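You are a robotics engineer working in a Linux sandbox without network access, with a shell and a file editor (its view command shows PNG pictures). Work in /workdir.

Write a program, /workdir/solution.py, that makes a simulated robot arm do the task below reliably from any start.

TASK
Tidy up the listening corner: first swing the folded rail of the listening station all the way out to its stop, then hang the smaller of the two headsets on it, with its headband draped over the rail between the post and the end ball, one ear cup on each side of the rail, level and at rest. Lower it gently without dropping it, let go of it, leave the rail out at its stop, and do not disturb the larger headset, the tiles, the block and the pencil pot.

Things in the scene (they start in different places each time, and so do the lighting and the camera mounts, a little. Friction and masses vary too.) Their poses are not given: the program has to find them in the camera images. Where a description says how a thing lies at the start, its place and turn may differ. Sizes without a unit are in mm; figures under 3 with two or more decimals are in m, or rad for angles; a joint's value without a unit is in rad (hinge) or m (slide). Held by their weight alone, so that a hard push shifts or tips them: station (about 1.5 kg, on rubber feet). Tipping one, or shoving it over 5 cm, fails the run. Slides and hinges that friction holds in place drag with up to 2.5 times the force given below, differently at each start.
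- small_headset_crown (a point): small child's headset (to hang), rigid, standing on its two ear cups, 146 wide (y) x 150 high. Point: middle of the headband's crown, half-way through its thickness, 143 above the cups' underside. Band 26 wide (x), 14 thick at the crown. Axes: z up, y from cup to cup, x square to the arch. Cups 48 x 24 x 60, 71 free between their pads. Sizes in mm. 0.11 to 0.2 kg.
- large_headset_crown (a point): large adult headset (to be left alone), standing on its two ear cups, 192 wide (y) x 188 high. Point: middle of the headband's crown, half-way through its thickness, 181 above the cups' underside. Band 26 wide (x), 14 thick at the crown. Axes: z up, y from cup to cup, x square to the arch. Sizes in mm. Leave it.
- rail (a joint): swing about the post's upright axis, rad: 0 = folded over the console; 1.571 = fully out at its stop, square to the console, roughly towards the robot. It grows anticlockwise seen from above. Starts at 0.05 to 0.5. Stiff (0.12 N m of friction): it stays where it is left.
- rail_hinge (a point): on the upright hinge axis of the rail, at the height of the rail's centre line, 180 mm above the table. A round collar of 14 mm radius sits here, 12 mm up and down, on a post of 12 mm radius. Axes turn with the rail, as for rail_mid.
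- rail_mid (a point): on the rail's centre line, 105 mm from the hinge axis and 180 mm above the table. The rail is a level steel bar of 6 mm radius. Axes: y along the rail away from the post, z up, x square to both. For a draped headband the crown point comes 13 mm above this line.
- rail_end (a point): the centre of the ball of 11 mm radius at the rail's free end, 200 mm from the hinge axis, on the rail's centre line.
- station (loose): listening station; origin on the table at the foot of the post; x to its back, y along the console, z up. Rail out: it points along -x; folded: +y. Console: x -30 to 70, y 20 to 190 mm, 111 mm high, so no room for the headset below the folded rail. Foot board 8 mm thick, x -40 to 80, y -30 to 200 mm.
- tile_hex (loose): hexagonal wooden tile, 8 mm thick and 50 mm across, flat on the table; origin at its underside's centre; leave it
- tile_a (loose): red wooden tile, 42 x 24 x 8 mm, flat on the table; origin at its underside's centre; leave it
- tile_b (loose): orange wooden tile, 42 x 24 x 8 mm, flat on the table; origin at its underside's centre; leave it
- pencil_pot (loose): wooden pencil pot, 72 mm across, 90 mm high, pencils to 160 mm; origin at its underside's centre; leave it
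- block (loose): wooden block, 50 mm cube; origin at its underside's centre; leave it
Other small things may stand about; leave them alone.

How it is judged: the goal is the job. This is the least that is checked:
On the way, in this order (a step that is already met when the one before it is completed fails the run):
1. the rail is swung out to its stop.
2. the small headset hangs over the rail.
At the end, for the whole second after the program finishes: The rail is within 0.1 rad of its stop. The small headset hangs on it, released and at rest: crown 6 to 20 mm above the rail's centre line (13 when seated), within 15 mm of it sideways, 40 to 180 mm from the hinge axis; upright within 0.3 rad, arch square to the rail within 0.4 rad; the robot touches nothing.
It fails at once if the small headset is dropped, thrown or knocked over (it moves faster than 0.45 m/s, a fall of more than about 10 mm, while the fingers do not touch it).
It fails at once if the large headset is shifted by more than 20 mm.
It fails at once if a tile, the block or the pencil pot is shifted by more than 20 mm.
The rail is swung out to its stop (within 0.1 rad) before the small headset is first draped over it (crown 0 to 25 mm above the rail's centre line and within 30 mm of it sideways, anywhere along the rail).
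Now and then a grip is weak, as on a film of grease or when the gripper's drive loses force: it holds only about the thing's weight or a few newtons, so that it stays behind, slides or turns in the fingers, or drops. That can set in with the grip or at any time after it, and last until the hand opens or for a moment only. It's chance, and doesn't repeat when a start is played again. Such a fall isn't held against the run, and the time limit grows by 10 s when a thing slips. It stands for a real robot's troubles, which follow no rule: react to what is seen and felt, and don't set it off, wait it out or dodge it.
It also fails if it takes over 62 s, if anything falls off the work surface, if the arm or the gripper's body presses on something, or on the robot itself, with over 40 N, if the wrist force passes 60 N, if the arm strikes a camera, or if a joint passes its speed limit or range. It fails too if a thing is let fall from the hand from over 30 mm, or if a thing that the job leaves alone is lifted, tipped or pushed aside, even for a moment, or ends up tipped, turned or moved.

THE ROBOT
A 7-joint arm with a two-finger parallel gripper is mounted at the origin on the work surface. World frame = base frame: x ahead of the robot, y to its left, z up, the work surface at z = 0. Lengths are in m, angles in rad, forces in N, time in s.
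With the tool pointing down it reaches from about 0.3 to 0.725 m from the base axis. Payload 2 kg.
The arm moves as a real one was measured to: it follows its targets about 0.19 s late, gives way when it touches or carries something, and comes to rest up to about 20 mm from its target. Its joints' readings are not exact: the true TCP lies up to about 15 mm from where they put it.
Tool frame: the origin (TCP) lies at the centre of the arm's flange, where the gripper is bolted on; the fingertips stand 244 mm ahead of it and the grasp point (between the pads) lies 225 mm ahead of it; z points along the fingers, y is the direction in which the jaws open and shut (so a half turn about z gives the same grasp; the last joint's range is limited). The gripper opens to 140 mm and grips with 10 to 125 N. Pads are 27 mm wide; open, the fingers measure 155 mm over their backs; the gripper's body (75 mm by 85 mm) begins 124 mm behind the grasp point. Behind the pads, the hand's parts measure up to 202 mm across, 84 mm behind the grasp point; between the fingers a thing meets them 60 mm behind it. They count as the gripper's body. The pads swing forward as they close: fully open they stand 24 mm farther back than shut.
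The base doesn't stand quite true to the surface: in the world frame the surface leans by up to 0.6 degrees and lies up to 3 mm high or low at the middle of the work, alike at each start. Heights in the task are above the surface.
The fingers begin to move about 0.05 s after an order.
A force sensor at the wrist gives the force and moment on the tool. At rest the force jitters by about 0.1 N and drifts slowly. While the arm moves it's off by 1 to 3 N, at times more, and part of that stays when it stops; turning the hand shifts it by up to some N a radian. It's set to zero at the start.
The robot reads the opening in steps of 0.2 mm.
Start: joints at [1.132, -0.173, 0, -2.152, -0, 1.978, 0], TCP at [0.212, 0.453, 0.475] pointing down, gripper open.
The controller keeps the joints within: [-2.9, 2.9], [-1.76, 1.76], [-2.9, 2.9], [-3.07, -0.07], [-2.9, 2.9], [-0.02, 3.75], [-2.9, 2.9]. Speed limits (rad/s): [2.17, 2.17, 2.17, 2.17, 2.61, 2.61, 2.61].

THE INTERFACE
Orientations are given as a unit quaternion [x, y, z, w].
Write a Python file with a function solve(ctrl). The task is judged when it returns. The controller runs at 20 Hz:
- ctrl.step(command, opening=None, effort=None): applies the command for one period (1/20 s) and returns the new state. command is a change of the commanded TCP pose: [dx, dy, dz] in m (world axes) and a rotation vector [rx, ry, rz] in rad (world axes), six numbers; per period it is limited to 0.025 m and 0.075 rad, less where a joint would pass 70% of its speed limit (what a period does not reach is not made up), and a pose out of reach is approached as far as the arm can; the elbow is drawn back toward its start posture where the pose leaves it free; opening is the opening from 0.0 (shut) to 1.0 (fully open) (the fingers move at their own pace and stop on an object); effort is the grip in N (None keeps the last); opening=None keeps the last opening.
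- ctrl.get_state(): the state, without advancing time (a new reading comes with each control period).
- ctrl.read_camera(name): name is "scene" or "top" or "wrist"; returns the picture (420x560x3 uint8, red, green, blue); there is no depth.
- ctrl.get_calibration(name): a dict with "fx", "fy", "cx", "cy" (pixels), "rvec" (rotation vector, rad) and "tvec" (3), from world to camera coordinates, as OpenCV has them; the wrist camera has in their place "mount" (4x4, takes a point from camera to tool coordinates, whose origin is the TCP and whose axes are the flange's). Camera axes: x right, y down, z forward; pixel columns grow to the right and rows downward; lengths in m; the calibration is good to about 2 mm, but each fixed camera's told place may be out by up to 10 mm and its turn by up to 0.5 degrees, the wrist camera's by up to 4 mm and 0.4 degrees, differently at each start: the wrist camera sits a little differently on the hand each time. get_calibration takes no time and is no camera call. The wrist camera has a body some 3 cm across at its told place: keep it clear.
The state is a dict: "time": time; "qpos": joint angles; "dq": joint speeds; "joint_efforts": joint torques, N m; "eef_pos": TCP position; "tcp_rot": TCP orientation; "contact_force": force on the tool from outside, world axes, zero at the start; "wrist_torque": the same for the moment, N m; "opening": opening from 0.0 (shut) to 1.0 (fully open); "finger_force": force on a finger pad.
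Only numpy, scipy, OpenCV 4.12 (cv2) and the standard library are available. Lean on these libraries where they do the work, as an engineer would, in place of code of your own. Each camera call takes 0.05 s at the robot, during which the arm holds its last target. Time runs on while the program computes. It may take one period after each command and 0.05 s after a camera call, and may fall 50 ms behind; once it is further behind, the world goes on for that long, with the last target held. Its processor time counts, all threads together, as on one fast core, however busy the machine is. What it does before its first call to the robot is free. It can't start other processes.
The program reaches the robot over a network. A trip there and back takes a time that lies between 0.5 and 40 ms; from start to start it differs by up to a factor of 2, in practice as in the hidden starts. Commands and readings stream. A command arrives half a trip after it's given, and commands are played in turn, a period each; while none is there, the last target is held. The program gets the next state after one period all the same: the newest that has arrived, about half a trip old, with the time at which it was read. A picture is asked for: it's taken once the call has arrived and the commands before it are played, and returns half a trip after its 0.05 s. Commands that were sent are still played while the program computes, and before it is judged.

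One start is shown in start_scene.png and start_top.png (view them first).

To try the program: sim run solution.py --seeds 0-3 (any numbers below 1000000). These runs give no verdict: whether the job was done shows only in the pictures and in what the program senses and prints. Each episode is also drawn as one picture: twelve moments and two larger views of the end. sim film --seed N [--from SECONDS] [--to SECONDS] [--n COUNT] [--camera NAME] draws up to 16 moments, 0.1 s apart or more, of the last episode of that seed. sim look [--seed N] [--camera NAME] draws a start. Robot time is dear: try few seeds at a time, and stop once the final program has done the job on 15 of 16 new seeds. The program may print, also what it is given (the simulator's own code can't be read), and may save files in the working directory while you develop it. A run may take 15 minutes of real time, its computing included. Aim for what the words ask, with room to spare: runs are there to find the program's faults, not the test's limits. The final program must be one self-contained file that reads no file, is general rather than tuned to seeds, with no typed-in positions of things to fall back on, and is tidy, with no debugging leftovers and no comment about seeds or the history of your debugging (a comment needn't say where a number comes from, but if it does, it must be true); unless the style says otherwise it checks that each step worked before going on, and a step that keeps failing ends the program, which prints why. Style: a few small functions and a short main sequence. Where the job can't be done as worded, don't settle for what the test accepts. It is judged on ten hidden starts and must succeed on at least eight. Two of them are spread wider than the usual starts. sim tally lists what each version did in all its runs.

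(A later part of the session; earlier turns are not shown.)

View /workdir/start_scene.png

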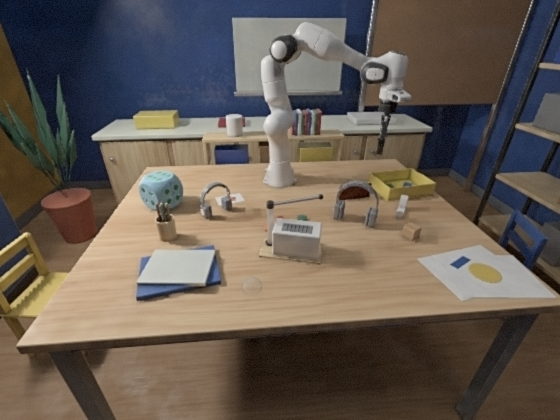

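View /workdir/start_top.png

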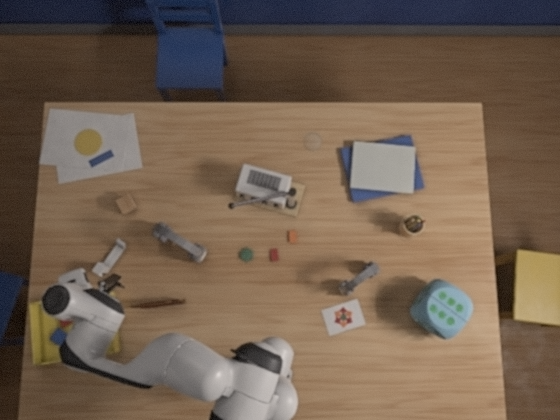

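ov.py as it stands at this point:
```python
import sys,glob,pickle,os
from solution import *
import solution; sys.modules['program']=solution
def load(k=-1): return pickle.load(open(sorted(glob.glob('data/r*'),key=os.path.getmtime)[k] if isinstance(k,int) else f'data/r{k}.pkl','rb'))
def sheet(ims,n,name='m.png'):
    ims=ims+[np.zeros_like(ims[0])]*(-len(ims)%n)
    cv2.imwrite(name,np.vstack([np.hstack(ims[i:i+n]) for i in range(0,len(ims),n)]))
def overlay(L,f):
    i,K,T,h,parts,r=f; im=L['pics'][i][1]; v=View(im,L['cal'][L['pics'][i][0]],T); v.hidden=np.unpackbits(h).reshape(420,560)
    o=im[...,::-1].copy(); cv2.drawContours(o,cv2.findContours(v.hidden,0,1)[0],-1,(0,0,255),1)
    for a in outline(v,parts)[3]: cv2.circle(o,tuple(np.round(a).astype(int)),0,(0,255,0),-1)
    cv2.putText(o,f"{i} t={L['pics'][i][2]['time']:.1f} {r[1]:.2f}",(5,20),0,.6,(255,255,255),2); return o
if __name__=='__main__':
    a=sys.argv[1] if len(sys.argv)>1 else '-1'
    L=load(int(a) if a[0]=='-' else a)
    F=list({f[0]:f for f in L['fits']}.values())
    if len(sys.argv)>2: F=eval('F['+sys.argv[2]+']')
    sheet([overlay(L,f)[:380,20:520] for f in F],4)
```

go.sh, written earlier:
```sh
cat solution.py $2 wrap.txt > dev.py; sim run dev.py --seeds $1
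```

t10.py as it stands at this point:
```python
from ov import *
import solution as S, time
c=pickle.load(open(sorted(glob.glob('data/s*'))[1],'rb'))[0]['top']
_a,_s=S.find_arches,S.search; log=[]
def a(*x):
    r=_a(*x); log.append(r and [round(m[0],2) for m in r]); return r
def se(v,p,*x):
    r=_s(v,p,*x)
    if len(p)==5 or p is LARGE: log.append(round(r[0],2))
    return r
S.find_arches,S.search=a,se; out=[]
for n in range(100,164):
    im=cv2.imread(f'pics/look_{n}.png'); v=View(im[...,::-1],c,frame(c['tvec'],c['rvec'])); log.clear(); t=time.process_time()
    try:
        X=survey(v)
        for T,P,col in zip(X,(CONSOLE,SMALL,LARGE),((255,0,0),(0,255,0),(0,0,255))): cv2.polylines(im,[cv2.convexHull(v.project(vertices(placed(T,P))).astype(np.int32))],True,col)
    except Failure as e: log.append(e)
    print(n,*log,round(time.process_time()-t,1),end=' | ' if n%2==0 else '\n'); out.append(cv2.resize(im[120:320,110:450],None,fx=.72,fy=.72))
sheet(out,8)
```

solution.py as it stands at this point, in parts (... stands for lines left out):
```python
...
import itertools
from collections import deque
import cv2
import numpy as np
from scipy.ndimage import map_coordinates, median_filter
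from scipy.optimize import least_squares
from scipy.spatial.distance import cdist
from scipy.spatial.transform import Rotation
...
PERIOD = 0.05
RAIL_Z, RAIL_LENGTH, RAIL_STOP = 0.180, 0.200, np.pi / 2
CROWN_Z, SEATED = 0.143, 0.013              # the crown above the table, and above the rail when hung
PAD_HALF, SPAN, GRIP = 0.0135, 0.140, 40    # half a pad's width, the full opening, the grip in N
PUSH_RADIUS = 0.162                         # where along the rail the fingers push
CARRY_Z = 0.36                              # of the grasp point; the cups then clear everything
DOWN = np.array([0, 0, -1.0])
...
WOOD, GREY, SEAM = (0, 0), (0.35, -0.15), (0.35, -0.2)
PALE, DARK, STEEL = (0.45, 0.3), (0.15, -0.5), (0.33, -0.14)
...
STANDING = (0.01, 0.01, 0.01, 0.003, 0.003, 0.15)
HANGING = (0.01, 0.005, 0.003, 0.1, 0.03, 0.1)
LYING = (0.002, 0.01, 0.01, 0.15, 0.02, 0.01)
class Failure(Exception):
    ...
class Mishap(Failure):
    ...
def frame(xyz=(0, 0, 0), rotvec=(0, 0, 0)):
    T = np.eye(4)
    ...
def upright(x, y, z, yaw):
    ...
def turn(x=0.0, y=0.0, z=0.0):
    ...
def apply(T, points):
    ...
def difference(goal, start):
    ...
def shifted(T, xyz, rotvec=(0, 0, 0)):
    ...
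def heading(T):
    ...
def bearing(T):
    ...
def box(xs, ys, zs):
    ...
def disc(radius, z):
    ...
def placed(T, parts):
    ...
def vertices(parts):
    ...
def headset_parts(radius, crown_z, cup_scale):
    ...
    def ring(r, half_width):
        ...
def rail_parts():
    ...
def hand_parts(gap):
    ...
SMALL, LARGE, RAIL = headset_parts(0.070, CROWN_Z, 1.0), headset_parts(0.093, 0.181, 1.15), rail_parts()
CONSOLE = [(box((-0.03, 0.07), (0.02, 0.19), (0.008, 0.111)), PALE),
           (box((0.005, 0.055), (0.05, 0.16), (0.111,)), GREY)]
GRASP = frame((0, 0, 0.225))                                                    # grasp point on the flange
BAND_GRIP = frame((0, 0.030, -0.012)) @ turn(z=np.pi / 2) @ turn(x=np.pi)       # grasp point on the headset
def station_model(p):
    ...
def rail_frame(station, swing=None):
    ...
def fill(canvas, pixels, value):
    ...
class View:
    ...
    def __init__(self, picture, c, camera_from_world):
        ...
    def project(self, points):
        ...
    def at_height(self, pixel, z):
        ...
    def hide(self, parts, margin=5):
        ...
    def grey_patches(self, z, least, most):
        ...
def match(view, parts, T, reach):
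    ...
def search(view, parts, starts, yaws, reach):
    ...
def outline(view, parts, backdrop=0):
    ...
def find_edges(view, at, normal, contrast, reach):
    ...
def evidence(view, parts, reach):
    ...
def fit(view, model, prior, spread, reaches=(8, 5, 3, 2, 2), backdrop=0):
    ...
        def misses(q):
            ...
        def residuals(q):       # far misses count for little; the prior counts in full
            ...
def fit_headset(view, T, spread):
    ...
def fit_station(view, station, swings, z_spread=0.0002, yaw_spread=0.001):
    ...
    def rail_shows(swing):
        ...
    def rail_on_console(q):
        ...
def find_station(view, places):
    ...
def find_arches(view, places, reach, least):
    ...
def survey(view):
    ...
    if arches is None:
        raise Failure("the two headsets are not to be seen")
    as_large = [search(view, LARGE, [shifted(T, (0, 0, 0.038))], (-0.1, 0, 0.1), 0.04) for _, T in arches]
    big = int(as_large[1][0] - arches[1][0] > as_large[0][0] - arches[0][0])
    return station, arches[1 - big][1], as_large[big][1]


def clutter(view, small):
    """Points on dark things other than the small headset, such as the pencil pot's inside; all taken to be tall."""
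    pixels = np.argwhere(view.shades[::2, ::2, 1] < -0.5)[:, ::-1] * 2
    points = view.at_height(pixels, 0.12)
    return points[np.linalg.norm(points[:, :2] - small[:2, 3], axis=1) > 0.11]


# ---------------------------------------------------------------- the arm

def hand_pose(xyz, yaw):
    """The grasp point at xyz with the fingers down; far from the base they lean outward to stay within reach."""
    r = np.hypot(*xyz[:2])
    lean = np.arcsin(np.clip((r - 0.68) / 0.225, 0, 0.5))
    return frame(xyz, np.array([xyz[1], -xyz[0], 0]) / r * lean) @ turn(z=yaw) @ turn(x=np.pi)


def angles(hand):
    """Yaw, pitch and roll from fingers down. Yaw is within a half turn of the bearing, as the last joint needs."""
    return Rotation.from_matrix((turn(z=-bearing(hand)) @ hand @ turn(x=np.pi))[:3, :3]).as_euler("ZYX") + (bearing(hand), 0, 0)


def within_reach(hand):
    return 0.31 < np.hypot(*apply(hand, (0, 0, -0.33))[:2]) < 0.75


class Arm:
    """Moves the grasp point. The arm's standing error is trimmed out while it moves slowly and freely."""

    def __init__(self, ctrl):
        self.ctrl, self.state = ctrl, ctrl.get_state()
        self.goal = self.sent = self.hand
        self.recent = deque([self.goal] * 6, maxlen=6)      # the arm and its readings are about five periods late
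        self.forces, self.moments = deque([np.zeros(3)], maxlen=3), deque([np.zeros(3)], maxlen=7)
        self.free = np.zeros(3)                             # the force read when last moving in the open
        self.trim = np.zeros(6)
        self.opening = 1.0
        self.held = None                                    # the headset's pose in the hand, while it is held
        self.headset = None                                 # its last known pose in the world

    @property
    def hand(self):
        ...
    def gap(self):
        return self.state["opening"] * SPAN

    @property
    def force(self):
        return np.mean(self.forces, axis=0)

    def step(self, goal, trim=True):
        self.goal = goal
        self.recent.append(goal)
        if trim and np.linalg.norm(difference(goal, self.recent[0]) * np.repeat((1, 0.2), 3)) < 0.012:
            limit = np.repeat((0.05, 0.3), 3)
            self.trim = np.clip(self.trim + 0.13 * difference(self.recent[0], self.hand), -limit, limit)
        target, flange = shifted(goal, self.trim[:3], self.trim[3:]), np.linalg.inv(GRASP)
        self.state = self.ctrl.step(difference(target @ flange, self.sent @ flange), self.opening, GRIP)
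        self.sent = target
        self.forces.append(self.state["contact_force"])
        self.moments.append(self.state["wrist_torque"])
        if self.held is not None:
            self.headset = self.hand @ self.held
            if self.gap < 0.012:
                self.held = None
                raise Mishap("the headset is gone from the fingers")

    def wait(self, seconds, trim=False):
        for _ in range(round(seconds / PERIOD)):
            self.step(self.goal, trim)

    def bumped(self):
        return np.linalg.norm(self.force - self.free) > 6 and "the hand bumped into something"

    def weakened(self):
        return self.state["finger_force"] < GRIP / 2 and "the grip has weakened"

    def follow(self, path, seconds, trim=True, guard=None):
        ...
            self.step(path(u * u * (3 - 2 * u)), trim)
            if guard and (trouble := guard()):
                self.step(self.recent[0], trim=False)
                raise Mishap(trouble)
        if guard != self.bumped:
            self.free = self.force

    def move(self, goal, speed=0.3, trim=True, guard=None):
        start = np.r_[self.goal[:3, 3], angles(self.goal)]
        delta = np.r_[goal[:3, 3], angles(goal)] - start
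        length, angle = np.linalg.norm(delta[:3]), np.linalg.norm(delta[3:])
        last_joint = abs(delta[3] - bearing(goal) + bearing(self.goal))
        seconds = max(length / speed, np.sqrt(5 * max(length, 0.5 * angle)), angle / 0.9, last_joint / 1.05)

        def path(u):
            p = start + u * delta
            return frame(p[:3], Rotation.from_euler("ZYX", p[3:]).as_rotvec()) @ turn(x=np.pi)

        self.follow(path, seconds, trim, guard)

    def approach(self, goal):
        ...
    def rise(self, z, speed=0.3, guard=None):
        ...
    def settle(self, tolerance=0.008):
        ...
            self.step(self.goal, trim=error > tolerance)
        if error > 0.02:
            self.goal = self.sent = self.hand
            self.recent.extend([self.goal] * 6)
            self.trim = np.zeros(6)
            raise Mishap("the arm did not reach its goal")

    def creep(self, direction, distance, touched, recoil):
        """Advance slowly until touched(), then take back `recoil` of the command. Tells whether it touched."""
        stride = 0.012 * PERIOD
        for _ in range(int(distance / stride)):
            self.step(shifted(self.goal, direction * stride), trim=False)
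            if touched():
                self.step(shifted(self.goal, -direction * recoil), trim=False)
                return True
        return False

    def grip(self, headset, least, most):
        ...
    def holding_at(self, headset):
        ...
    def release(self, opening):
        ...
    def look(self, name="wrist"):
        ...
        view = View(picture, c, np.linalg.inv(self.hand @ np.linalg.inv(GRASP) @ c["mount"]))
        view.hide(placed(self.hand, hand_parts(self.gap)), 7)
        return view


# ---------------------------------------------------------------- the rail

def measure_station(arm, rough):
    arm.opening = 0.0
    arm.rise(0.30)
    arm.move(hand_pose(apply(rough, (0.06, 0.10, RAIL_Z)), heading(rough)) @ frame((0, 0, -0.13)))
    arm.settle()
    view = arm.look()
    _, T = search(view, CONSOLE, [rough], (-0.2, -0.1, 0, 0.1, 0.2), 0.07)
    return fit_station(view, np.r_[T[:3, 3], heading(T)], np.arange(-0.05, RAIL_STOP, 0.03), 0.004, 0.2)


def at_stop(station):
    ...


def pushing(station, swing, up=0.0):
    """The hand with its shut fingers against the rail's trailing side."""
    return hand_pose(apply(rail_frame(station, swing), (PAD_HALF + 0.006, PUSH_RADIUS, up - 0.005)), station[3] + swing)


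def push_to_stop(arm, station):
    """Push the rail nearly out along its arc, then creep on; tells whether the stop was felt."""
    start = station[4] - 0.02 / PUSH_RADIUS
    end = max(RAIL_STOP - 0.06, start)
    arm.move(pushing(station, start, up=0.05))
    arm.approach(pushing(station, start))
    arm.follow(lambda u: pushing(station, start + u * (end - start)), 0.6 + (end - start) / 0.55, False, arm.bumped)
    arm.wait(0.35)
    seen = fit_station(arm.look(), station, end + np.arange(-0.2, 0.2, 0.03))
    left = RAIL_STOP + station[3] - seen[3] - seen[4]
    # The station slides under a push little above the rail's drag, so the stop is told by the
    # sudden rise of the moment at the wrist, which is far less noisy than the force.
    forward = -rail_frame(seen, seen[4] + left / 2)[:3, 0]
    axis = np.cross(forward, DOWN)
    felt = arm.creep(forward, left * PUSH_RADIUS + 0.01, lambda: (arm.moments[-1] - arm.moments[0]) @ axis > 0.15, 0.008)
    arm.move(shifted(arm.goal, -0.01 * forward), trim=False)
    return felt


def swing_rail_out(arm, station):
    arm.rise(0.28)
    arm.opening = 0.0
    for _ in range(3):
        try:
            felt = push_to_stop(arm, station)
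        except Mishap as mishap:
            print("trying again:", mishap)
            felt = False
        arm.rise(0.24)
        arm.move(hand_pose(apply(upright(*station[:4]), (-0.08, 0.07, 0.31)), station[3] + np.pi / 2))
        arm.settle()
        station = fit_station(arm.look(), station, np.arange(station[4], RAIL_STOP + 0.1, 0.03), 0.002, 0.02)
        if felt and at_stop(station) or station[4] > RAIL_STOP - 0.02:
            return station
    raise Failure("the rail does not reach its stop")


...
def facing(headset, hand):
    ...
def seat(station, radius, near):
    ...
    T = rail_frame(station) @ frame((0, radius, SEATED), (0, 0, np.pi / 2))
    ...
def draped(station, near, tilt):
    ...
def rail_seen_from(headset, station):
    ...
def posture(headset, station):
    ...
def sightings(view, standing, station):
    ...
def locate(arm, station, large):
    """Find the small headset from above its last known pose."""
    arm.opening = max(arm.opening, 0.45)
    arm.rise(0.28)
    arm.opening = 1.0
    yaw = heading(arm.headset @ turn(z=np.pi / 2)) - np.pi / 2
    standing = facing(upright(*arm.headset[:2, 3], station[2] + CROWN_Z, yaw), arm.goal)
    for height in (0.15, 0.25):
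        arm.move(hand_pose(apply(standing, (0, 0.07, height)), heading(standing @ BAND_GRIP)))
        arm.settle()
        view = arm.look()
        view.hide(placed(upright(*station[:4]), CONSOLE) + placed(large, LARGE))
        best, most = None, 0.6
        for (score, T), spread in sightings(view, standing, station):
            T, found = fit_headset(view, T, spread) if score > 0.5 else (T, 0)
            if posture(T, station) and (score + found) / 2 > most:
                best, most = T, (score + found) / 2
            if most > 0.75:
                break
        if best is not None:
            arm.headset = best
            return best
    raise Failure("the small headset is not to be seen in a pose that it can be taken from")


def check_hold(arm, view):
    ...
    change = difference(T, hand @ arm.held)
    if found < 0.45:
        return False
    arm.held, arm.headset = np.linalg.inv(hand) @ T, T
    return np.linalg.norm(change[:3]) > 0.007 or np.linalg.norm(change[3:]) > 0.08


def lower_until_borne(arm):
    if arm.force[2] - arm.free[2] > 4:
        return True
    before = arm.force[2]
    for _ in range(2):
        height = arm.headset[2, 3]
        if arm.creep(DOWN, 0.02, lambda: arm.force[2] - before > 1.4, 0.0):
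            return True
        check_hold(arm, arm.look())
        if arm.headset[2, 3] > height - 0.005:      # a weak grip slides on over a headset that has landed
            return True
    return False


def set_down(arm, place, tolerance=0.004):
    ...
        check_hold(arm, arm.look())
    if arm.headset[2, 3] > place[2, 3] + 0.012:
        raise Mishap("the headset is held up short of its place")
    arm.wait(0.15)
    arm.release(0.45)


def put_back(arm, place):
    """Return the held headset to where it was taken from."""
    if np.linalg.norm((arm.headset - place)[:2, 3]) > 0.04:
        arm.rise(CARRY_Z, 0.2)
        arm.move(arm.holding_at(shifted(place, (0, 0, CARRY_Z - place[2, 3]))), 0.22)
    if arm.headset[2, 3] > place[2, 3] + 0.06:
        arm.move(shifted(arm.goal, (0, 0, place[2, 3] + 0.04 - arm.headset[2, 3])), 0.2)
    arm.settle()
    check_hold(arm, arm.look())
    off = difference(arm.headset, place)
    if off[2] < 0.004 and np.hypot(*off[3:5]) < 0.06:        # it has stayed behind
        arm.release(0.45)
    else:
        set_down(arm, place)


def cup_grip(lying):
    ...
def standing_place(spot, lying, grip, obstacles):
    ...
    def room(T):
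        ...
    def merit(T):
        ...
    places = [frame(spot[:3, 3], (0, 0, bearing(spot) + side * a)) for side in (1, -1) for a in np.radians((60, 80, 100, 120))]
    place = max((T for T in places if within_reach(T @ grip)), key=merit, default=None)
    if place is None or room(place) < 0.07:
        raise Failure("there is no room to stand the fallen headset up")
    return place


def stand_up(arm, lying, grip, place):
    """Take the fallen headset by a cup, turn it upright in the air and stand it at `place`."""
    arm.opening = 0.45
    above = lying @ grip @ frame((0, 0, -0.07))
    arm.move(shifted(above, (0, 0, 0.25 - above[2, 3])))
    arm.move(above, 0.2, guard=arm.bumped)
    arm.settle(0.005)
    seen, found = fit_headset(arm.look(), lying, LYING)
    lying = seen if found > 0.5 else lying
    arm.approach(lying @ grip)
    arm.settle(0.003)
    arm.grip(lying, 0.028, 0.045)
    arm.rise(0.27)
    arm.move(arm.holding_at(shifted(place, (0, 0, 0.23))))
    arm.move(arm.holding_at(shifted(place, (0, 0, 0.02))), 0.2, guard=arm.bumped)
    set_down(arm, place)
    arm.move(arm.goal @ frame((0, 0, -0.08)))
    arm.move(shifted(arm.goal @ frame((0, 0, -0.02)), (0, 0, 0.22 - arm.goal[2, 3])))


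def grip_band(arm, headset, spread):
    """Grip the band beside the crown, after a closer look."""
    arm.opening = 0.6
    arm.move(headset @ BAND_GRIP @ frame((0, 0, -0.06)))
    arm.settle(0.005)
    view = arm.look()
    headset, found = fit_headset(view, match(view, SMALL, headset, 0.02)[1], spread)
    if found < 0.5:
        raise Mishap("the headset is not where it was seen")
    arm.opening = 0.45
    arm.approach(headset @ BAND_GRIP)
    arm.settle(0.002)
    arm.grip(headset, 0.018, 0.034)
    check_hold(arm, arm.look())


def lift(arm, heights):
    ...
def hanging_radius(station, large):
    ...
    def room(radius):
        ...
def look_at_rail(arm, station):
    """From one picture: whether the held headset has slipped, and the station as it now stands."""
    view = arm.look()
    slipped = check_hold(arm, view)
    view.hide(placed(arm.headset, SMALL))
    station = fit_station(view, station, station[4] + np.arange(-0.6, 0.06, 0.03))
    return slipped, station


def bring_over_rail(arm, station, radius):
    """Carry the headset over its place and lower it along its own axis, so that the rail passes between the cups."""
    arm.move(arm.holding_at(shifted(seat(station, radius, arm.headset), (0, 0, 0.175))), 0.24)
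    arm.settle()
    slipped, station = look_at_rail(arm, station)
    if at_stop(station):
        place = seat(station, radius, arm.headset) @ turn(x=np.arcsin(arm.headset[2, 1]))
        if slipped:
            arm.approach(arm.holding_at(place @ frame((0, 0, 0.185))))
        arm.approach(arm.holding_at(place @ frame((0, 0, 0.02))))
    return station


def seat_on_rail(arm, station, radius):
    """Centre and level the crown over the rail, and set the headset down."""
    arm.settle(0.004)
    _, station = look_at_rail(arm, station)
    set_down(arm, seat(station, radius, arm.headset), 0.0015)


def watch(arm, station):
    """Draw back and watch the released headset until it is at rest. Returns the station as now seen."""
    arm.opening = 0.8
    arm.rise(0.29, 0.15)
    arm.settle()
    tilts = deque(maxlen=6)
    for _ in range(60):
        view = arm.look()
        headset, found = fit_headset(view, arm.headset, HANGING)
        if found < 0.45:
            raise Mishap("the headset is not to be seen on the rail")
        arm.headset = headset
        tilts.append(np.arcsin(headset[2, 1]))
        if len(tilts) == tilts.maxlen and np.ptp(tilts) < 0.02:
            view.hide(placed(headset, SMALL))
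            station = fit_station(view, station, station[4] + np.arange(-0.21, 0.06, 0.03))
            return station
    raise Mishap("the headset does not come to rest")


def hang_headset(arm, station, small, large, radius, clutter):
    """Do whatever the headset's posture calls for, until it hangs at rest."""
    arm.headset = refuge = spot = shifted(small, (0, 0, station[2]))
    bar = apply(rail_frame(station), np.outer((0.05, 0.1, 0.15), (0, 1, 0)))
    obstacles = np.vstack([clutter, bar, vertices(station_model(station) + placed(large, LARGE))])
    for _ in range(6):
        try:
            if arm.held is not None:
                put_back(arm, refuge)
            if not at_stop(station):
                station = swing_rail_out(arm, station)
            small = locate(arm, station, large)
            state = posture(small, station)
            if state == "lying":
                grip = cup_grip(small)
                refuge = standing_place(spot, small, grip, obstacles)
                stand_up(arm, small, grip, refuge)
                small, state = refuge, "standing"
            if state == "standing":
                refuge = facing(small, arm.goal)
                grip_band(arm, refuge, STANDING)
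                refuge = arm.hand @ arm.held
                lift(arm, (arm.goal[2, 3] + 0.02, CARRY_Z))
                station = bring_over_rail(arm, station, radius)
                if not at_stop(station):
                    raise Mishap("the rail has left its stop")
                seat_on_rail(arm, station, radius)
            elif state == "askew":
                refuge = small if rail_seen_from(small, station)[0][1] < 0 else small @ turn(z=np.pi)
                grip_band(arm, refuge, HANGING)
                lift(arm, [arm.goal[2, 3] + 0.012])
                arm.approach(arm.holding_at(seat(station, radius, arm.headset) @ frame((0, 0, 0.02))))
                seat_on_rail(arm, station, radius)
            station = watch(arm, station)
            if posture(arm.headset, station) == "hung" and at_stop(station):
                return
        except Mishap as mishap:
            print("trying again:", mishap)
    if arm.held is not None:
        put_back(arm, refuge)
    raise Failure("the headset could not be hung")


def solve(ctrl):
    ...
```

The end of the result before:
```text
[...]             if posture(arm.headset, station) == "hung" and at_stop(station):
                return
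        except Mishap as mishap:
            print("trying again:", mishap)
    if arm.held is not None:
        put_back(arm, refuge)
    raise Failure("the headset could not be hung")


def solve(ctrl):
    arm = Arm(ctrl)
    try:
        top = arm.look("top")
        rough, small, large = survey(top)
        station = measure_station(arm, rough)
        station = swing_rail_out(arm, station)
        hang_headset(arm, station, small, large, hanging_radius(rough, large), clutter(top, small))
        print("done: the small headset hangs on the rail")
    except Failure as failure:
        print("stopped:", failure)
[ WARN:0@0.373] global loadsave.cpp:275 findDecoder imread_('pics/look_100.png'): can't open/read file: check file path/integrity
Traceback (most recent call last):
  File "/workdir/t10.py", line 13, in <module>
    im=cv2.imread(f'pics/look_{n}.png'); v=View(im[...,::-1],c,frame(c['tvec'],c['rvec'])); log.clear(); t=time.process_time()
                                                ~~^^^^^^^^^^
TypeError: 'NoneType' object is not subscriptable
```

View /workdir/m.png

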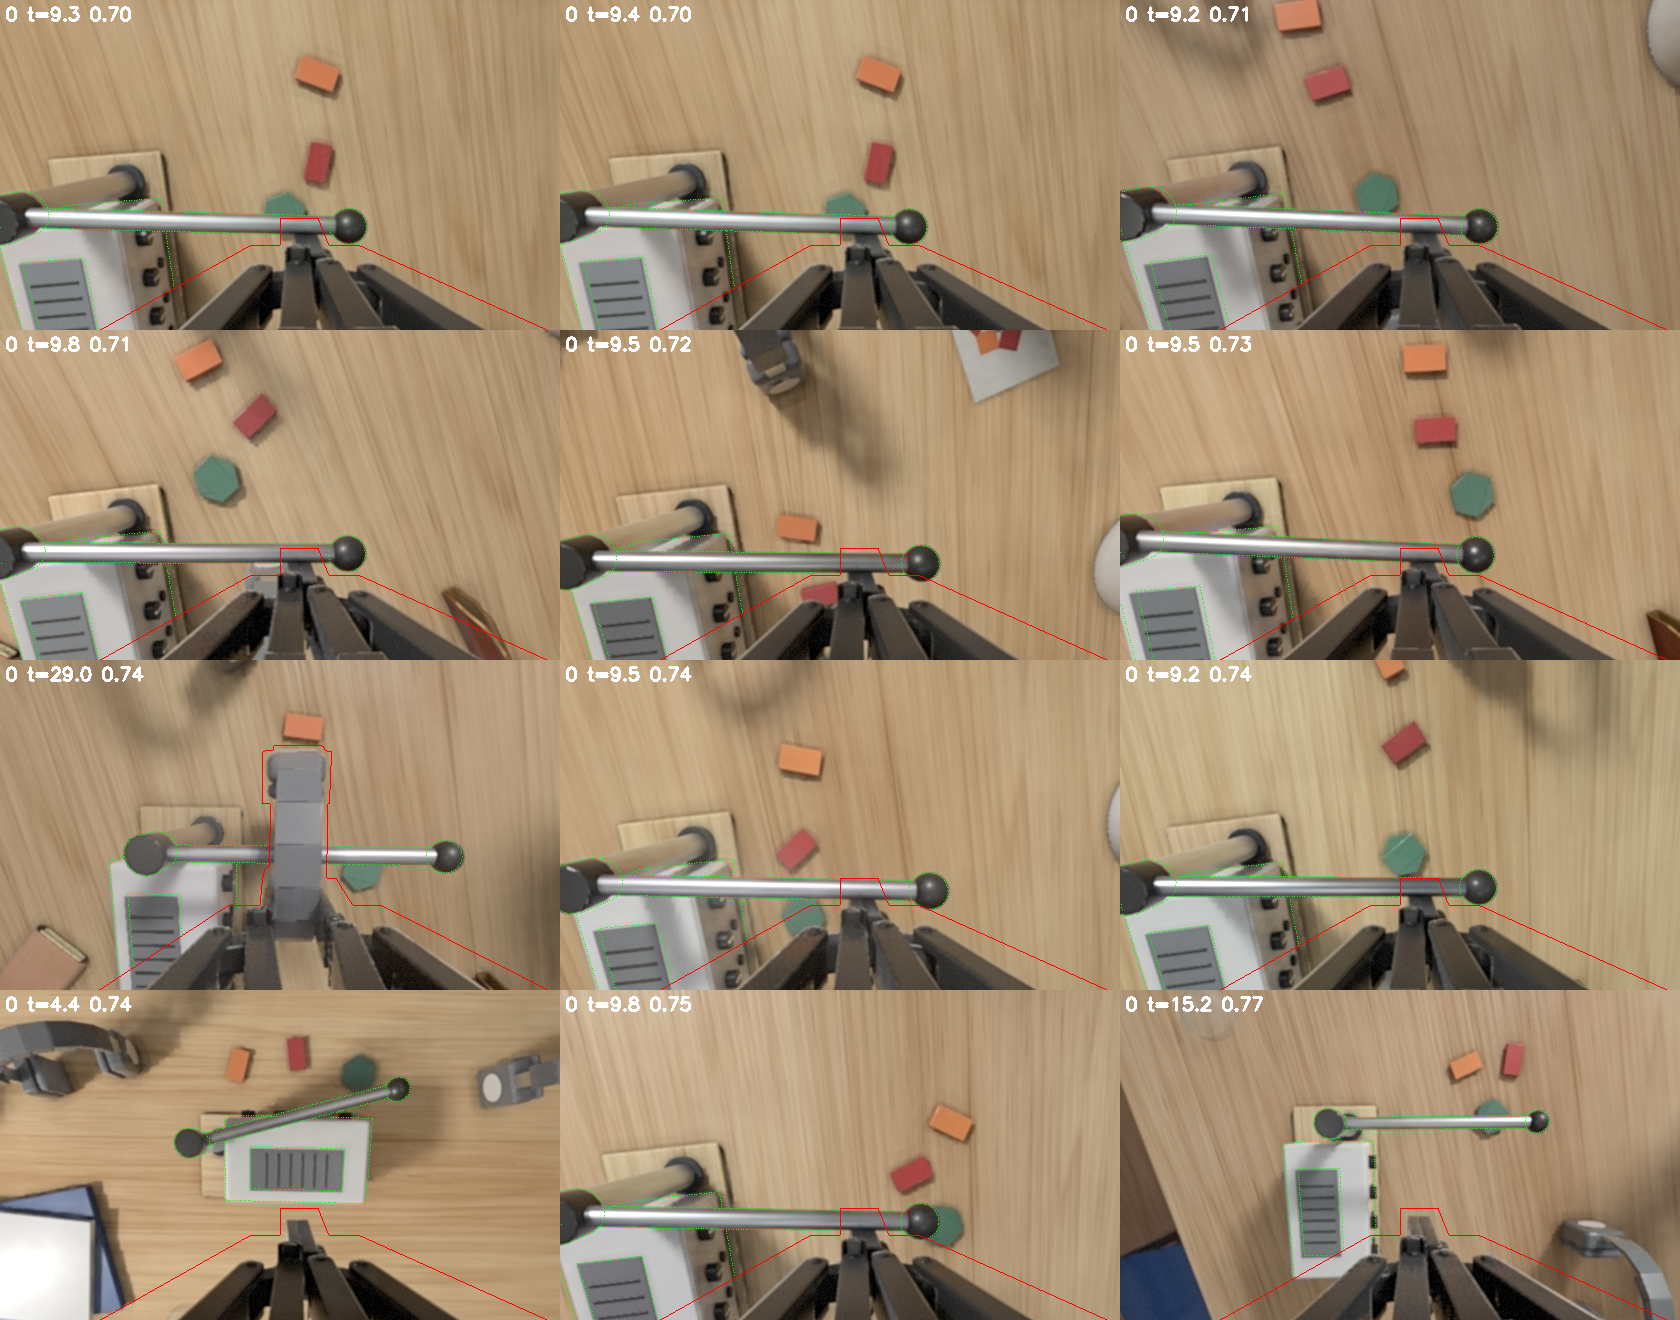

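```bash
cd /workdir; python3 - <<'E'
s=open('solution.py').read()
def rep(a,b,n=1):
    global s
    assert s.count(a)==n,(a,s.count(a))
    s=s.replace(a,b)
def between(a,b,new):
    global s
    i=s.index(a); j=s.index(b,i) if b else len(s); s=s[:i]+new+s[j:]
rep("# its last known pose in the world\n","# its last known pose in the world\n        self.refuge = None                                  # where to set it down if a try goes wrong\n")
rep('''    def wait(self, seconds, trim=False):
        for _ in range(round(seconds / PERIOD)):
            self.step(self.goal, trim)''','''    def wait(self, seconds):
        for _ in range(round(seconds / PERIOD)):
            self.step(self.goal, trim=False)''')
rep("def creep(self, direction, distance, touched, recoil):","def creep(self, direction, distance, touched, recoil=0.0):")
rep("> 1.4, 0.0):","> 1.4):")
rep("    def step(self, goal, trim=True):\n",'    def step(self, goal, trim=True):\n        """Command the goal for one period, and notice a dropped headset."""\n')
rep("    def move(self, goal, speed=0.3, trim=True, guard=None):\n",'    def move(self, goal, speed=0.3, trim=True, guard=None):\n        """Go straight to the goal, slowly enough for the joints and for a gentle start and stop."""\n')
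rep("def within_reach(hand):\n",'def within_reach(hand):\n    """Whether the wrist behind a leaning hand is at a workable distance from the base."""\n')
rep("def measure_station(arm, rough):\n",'def measure_station(arm, rough):\n    """Look at the station from above; returns its x, y, z and yaw, and the rail\'s swing."""\n')
rep("def swing_rail_out(arm, station):\n",'def swing_rail_out(arm, station):\n    """Push until the rail is seen at its stop. Returns the station as then seen."""\n')
rep("def lower_until_borne(arm):\n",'def lower_until_borne(arm):\n    """Tells whether something has taken the headset\'s weight."""\n')
rep('''def put_back(arm, place):
    """Return the held headset to where it was taken from."""
''','''def put_back(arm):
    """If the headset is still held, return it to its refuge."""
    if arm.held is None:
        return
    place = arm.refuge
''')
rep('''def stand_up(arm, lying, grip, place):
    """Take the fallen headset by a cup, turn it upright in the air and stand it at `place`."""
''','''def stand_up(arm, spot, obstacles):
    """Take the fallen headset by a cup, turn it upright in the air and stand it at `spot`."""
    lying, grip = arm.headset, cup_grip(arm.headset)
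    arm.refuge = place = standing_place(spot, lying, grip, obstacles)
''')
rep('''0.22 - arm.goal[2, 3])))
''','''0.22 - arm.goal[2, 3])))
    arm.headset = place
''')
rep('''    arm.grip(headset, 0.018, 0.034)
    check_hold(arm, arm.look())
''','''    arm.grip(headset, 0.018, 0.034)
    check_hold(arm, arm.look())
    arm.refuge = arm.headset
''')
rep('''            arm.headset = best
            return best
''','''            arm.headset = best
            return
''')
rep('"""Find the small headset from above its last known pose."""','"""Find the small headset anew, from above its last known pose."""')
rep('''    station = fit_station(view, station, station[4] + np.arange(-0.6, 0.06, 0.03))
    return slipped, station
''','''    return slipped, fit_station(view, station, station[4] + np.arange(-0.6, 0.06, 0.03))
''')
between("def bring_over_rail","def seat_on_rail","")
rep('''def watch(''','''def hang(arm, station, radius):
    """Take the standing headset to the rail. Returns the station as last seen."""
    grip_band(arm, facing(arm.headset, arm.goal), STANDING)
    lift(arm, (arm.goal[2, 3] + 0.02, CARRY_Z))
    arm.move(arm.holding_at(shifted(seat(station, radius, arm.headset), (0, 0, 0.175))), 0.24)
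    arm.settle()
    slipped, station = look_at_rail(arm, station)
    if not at_stop(station):
        put_back(arm)
        return station
    # Going down along the headset's own axis keeps the rail between the cups, even if it has turned in the fingers.
    place = seat(station, radius, arm.headset) @ turn(x=np.arcsin(arm.headset[2, 1]))
    for height in (0.185, 0.02) if slipped else (0.02,):
        arm.approach(arm.holding_at(place @ frame((0, 0, height))))
    seat_on_rail(arm, station, radius)
    return station


def straighten(arm, station, radius):
    """Take a headset that hangs askew on the side away from the rail, and seat it again."""
    (_, side, _), _ = rail_seen_from(arm.headset, station)
    grip_band(arm, arm.headset if side < 0 else arm.headset @ turn(z=np.pi), HANGING)
    lift(arm, [arm.goal[2, 3] + 0.012])
    arm.approach(arm.holding_at(seat(station, radius, arm.headset) @ frame((0, 0, 0.02))))
    seat_on_rail(arm, station, radius)


def watch(''')
rep('''            station = fit_station(view, station, station[4] + np.arange(-0.21, 0.06, 0.03))
            return station
''','''            return fit_station(view, station, station[4] + np.arange(-0.21, 0.06, 0.03))
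''')
between("def hang_headset",None,'''# ---------------------------------------------------------------- the job

def obstacles(top, station, small, large):
    """Points that a leaning hand must keep away from; dark things in the top picture are taken to be tall."""
    dark = top.at_height(np.argwhere(top.shades[::2, ::2, 1] < -0.5)[:, ::-1] * 2, 0.12)
    dark = dark[np.linalg.norm(dark[:, :2] - small[:2, 3], axis=1) > 0.11]
    bar = apply(rail_frame(station), np.outer((0.05, 0.1, 0.15), (0, 1, 0)))
    return np.vstack([dark, bar, vertices(station_model(station) + placed(large, LARGE))])


def tidy_up(arm):
    """Do what the rail and the headset call for, until the headset hangs at rest. Returns the station."""
    top = arm.look("top")
    rough, small, large = survey(top)
    radius = hanging_radius(rough, large)
    station = measure_station(arm, rough)
    arm.headset = spot = shifted(small, (0, 0, station[2]))
    for _ in range(6):
        try:
            put_back(arm)
            if not at_stop(station):
                station = swing_rail_out(arm, station)
            locate(arm, station, large)
            if posture(arm.headset, station) == "lying":
                stand_up(arm, spot, obstacles(top, station, small, large))
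            if posture(arm.headset, station) == "standing":
                station = hang(arm, station, radius)
            elif posture(arm.headset, station) == "askew":
                straighten(arm, station, radius)
            if at_stop(station):
                station = watch(arm, station)
                if posture(arm.headset, station) == "hung" and at_stop(station):
                    return station
        except Mishap as mishap:
            print("trying again:", mishap)
    put_back(arm)
    raise Failure("the headset could not be hung")


def solve(ctrl):
    arm = Arm(ctrl)
    try:
        station = tidy_up(arm)
    except Failure as failure:
        print("stopped:", failure)
        return
    side, along, up = apply(np.linalg.inv(rail_frame(station)), arm.headset[:3, 3]) * 1000
    print(f"done: rail at {station[4]:.2f} rad; crown {along:.0f} mm along it, {up:.0f} mm above it and "
          f"{abs(side):.0f} mm to its side; tilt {np.arccos(arm.headset[2, 2]):.2f} rad")
''')
between("def clutter","# ---------------------------------------------------------------- the arm","")
rep("    arm.opening = 0.0\n    arm.rise(0.30)","    arm.opening = 0.0\n    arm.rise(0.30)")
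open('solution.py','w').write(s)
E
sed -i "s/for n in range(100,164)/for n in range(7,71)/" t10.py; ls pics | grep -c look; OMP_NUM_THREADS=1 python3 t10.py
python3 - <<'E'
from ov import *
o=[]
for f in sorted(glob.glob('data/r*'))[1:]:
    L=pickle.load(open(f,'rb')); t1=[t for t,a in L['marks'] if str(a[0])=='left'][0]; t0=[t for t,a in L['marks'] if str(a[0])=='station'][0]
    F=np.array([s['contact_force'] for a,s in L['steps'] if t0+.6<s['time']<t1]); F=(F[2:]+F[1:-1]+F[:-2])/3
    o.append(max(np.linalg.norm(F[k:]-F[k],axis=1).max() for k in range(6)))
print(np.round(sorted(o),1))
E
```

View /workdir/m.png

```text
70
7 0.85 [0.91, 0.79] 0.71 0.92 0.6
8 0.86 [0.81, 0.76] 0.68 0.86 0.5 | 9 0.87 [0.87, 0.75] 0.7 0.87 0.5
10 0.85 [0.87, 0.76] 0.67 0.86 0.7 | 11 0.88 [0.93, 0.76] 0.71 0.83 0.8
12 0.85 [0.9, 0.78] 0.64 0.88 0.6 | 13 0.88 [0.93, 0.77] 0.73 0.92 0.9
14 0.85 [0.92, 0.76] 0.65 0.89 0.6 | 15 0.85 [0.93, 0.76] 0.73 0.82 0.8
16 0.89 [0.91, 0.79] 0.68 0.91 1.0 | 17 0.87 [0.94, 0.76] 0.75 0.85 0.7
18 0.85 [0.83, 0.81] 0.6 0.9 0.5 | 19 0.78 [0.94, 0.77] 0.74 0.89 0.7
20 0.84 [0.86, 0.8] 0.63 0.86 0.6 | 21 0.9 [0.89, 0.78] 0.71 0.93 0.6
22 0.86 [0.84, 0.75] 0.65 0.86 0.6 | 23 0.87 [0.91, 0.85] 0.63 0.88 0.7
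24 0.88 [0.87, 0.79] 0.64 0.93 0.7 | 25 0.89 None [0.93, 0.7] 0.68 0.86 2.8
26 0.85 [0.86, 0.84] 0.61 0.91 0.6 | 27 0.85 [0.88, 0.77] 0.63 0.89 0.6
28 0.81 [0.89, 0.79] 0.71 0.86 0.6 | 29 0.85 [0.82, 0.76] 0.6 0.87 0.7
30 0.87 [0.94, 0.75] 0.71 0.91 0.7 | 31 0.88 [0.91, 0.79] 0.69 0.91 0.8
32 0.85 [0.83, 0.82] 0.67 0.89 0.6 | 33 0.82 [0.91, 0.8] 0.72 0.94 0.8
34 0.85 [0.94, 0.8] 0.68 0.88 0.6 | 35 0.83 [0.91, 0.73] 0.62 0.87 0.6
36 0.82 [0.91, 0.77] 0.71 0.83 0.5 | 37 0.84 [0.83, 0.77] 0.65 0.9 0.6
38 0.86 [0.95, 0.78] 0.76 0.9 0.6 | 39 0.87 [0.86, 0.8] 0.65 0.86 0.8
40 0.81 [0.87, 0.85] 0.71 0.88 0.6 | 41 0.88 [0.9, 0.76] 0.63 0.81 0.6
42 0.9 [0.91, 0.8] 0.71 0.92 0.8 | 43 0.86 [0.85, 0.81] 0.68 0.9 0.5
44 0.9 [0.93, 0.79] 0.68 0.92 0.7 | 45 0.82 [0.86, 0.82] 0.65 0.91 0.6
46 0.81 [0.86, 0.73] 0.67 0.83 0.7 | 47 0.89 [0.86, 0.83] 0.68 0.92 0.7
48 0.88 [0.93, 0.83] 0.74 0.95 0.6 | 49 0.87 [0.93, 0.75] 0.62 0.86 0.5
50 0.83 [0.85, 0.77] 0.64 0.81 0.4 | 51 0.85 [0.84, 0.81] 0.9 0.55 0.6
52 0.88 [0.89, 0.78] 0.71 0.91 0.6 | 53 0.83 [0.8, 0.72] 0.84 0.5 0.7
54 0.85 [0.93, 0.77] 0.68 0.89 0.6 | 55 0.86 [0.93, 0.76] 0.74 0.91 0.5
56 0.9 [0.94, 0.78] 0.7 0.92 0.8 | 57 0.87 [0.92, 0.75] 0.73 0.93 0.6
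58 0.87 [0.83, 0.81] 0.84 0.62 0.9 | 59 0.84 [0.89, 0.77] 0.64 0.84 0.9
60 0.89 [0.92, 0.76] 0.69 0.89 0.8 | 61 0.83 [0.8, 0.76] 0.55 0.86 0.9
62 0.86 [0.86, 0.81] 0.66 0.9 0.7 | 63 0.89 [0.93, 0.75] 0.68 0.84 0.6
64 0.86 [0.88, 0.77] 0.64 0.88 0.6 | 65 0.86 [0.9, 0.82] 0.71 0.89 0.7
66 0.83 [0.85, 0.83] 0.62 0.92 0.5 | 67 0.83 [0.88, 0.81] 0.61 0.87 0.9
68 0.87 [0.86, 0.76] 0.69 0.87 0.7 | 69 0.86 [0.9, 0.77] 0.67 0.93 0.6
70 0.83 [0.87, 0.8] 0.65 0.9 0.8 | [2.1 2.4 2.6 2.8 2.8 3.  3.2 3.2 3.2 3.2 3.3 3.3 3.3 3.4 3.5 3.5 3.6 3.7
 3.7 3.7 3.8 3.8 4.1 4.6 4.7 4.7 5.2 5.4 6.7]
```

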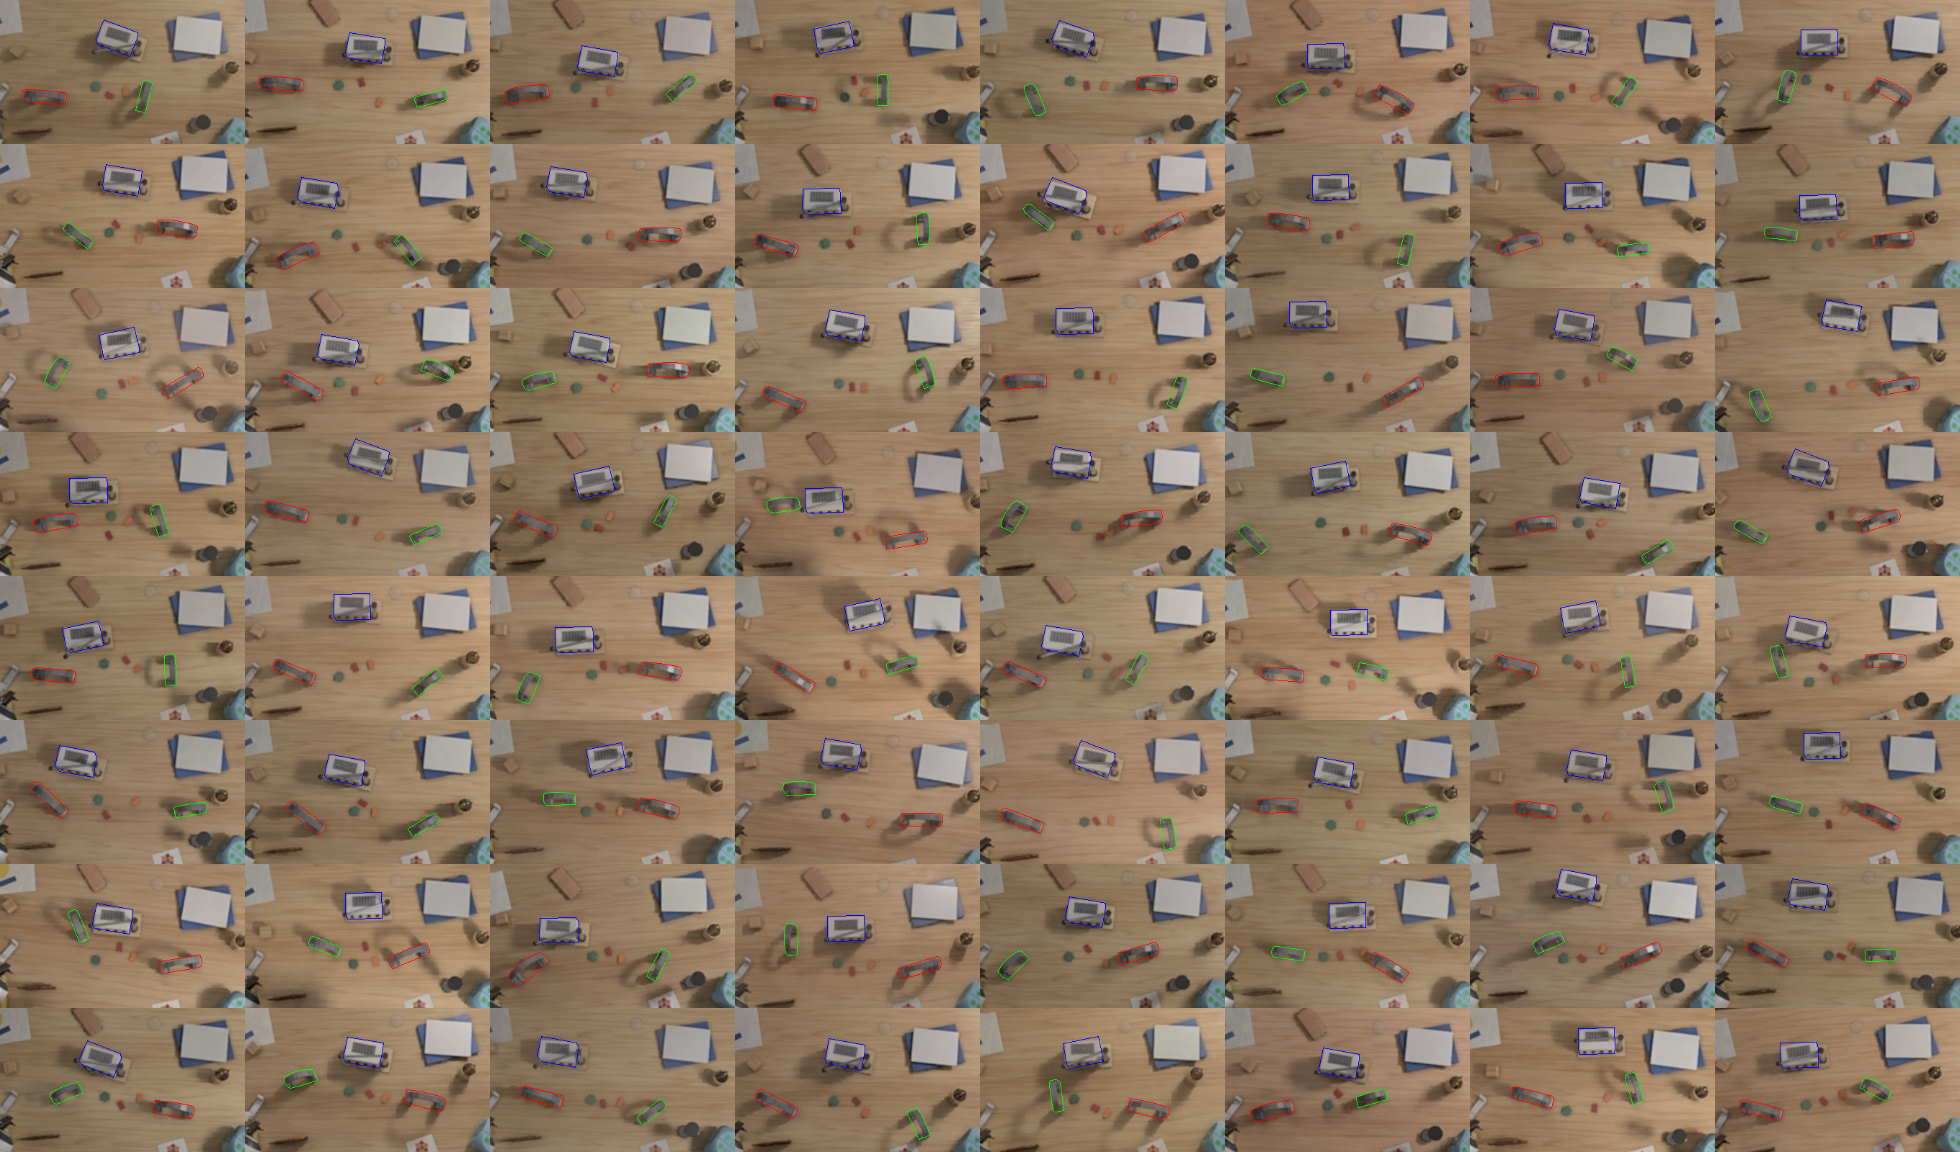

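```bash
cd /workdir; python3 - <<'E'
s=open('solution.py').read()
def rep(a,b,n=1):
    global s
    assert s.count(a)==n,(a,s.count(a))
    s=s.replace(a,b)
rep("PUSH_RADIUS, up - 0.005)","PUSH_RADIUS, up + 0.002)")
rep('''"""The hand with its shut fingers against the rail's trailing side."""''','''"""The hand with its shut fingers against the rail's trailing side, their tips above the small headset."""''')
rep('''    def bumped(self):
        return np.linalg.norm(self.force - self.free) > 6 and''','''    def bumped(self, force=6):
        return np.linalg.norm(self.force - self.free) > force and''')
rep("0.6 + (end - start) / 0.55, False, arm.bumped)","0.6 + (end - start) / 0.55,\n               trim=False, guard=lambda: arm.bumped(9))")
open('solution.py','w').write(s)
E
cat > spy.txt <<'E'

def _spy(name, show):
    f = globals()[name]
    def g(*a, **k):
        r = f(*a, **k); print(name, show(r, *a)); return r
    globals()[name] = g
_spy('measure_station', lambda r, *a: r.round(3))
_spy('push_to_stop', lambda r, *a: r)
_spy('swing_rail_out', lambda r, *a: r.round(3))
_spy('locate', lambda r, arm, st, l: (arm.headset[:3, 3].round(3), posture(arm.headset, st)))
_spy('set_down', lambda r, arm, p, *a: (arm.headset - p)[:3, 3].round(4))
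E
for s in 112 117 122 124 125 127 135 148; do sh go.sh $s spy.txt; done > o.txt; grep -v -e drawn -e printed -e '^1 run' o.txt | sed 's/(forces.*limit)//' | cut -c1-150
```

```text
seed 112: ran (33.49 s, 1.54 s of it while the program computed)
  peaks : {'wrist_N': 3.54, 'joint_speed': 0.37}
      4.4 measure_station [ 0.544  0.041  0.008 -0.315  0.086]
     12.4 push_to_stop True
     14.2 swing_rail_out [ 0.544  0.035  0.006 -0.308  1.571]
     15.9 locate (array([0.508, 0.26 , 0.153]), 'standing')
     30.2 set_down [ 0.0012 -0.0003  0.0019]
     31.4 done: rail at 1.58 rad; crown 103 mm along it, 16 mm above it and 0 mm to its side; tilt 0.03 rad
    data/r2290404.pkl
seed 117: ran (35.13 s, 2.01 s of it while the program computed)
  peaks : {'wrist_N': 3.6, 'joint_speed': 0.34}
      4.3 measure_station [ 0.544 -0.007  0.003 -0.159  0.278]
     11.6 push_to_stop True
     13.4 swing_rail_out [ 0.546 -0.013  0.002 -0.16   1.57 ]
     16.3 locate (array([ 0.469, -0.376,  0.148]), 'standing')
     31.7 set_down [ 0.0007 -0.0001  0.0027]
     33.0 done: rail at 1.58 rad; crown 103 mm along it, 16 mm above it and 0 mm to its side; tilt 0.02 rad
    data/r2291106.pkl
seed 122: ran (32.58 s, 1.49 s of it while the program computed)
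  peaks : {'wrist_N': 3.17, 'joint_speed': 0.41}
      4.7 measure_station [ 0.62  -0.082  0.004 -0.23   0.416]
     11.7 push_to_stop True
     13.6 swing_rail_out [ 0.621 -0.084  0.003 -0.23   1.568]
     15.2 locate (array([ 0.504, -0.204,  0.146]), 'standing')
     29.3 set_down [ 0.0021 -0.0001  0.0013]
     30.6 done: rail at 1.57 rad; crown 103 mm along it, 18 mm above it and 0 mm to its side; tilt 0.03 rad
    data/r2291739.pkl
seed 124: ran (34.64 s, 2.01 s of it while the program computed)
  peaks : {'wrist_N': 3.66, 'joint_speed': 0.37}
      4.3 measure_station [0.567 0.015 0.005 0.016 0.345]
     11.3 push_to_stop True
     13.1 swing_rail_out [0.567 0.014 0.004 0.019 1.572]
     16.4 locate (array([ 0.438, -0.212,  0.149]), 'standing')
     31.2 set_down [0.0011 0.0008 0.0051]
     32.5 done: rail at 1.58 rad; crown 104 mm along it, 16 mm above it and 1 mm to its side; tilt 0.03 rad
    data/r2292339.pkl
seed 125: ran (36.89 s, 1.98 s of it while the program computed)
  peaks : {'wrist_N': 3.86, 'joint_speed': 0.5}
      5.0 measure_station [ 0.688 -0.152  0.01  -0.245  0.097]
     13.3 push_to_stop True
     15.1 swing_rail_out [ 0.685 -0.159  0.007 -0.245  1.57 ]
     19.3 locate (array([ 0.369, -0.33 ,  0.147]), 'standing')
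     33.7 set_down [-0.0007  0.0007  0.0022]
     34.8 done: rail at 1.57 rad; crown 106 mm along it, 18 mm above it and 1 mm to its side; tilt 0.02 rad
    data/r2293008.pkl
seed 127: ran (33.47 s, 1.62 s of it while the program computed)
  peaks : {'wrist_N': 3.83, 'joint_speed': 0.37}
      4.0 measure_station [0.528 0.004 0.005 0.085 0.192]
     11.0 push_to_stop True
     12.9 swing_rail_out [0.531 0.005 0.002 0.095 1.565]
     15.6 locate (array([0.518, 0.312, 0.152]), 'standing')
     30.0 set_down [ 0.0022 -0.0001  0.0021]
     31.3 done: rail at 1.57 rad; crown 101 mm along it, 15 mm above it and 1 mm to its side; tilt 0.03 rad
    data/r2293603.pkl
seed 135: ran (33.71 s, 1.89 s of it while the program computed)
  peaks : {'wrist_N': 5.33, 'joint_speed': 0.45}
      4.8 measure_station [ 0.681 -0.186  0.005  0.127  0.148]
     12.3 push_to_stop True
     14.2 swing_rail_out [ 0.683 -0.186 -0.006  0.126  1.567]
     18.3 locate (array([ 0.44 , -0.254,  0.146]), 'standing')
     30.3 set_down [ 0.0023 -0.0012  0.0078]
     31.5 done: rail at 1.57 rad; crown 102 mm along it, 24 mm above it and 2 mm to its side; tilt 0.01 rad
    data/r2294123.pkl
seed 148: ran (45.97 s, 2.1 s of it while the program computed)
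  peaks : {'wrist_N': 3.46, 'joint_speed': 0.5}
      4.3 measure_station [ 0.561 -0.087  0.009 -0.03   0.231]
     11.3 push_to_stop True
     13.1 swing_rail_out [ 0.566 -0.093  0.006 -0.017  1.566]
     15.8 locate (array([0.544, 0.179, 0.155]), 'standing')
     22.0 trying again: the grip has weakened
     25.9 set_down [0.0017 0.0006 0.0023]
     27.6 locate (array([0.545, 0.18 , 0.155]), 'standing')
     42.4 set_down [ 0.0032 -0.0005  0.0009]
     43.7 done: rail at 1.57 rad; crown 101 mm along it, 16 mm above it and 0 mm to its side; tilt 0.02 rad
    data/r2294816.pkl
```

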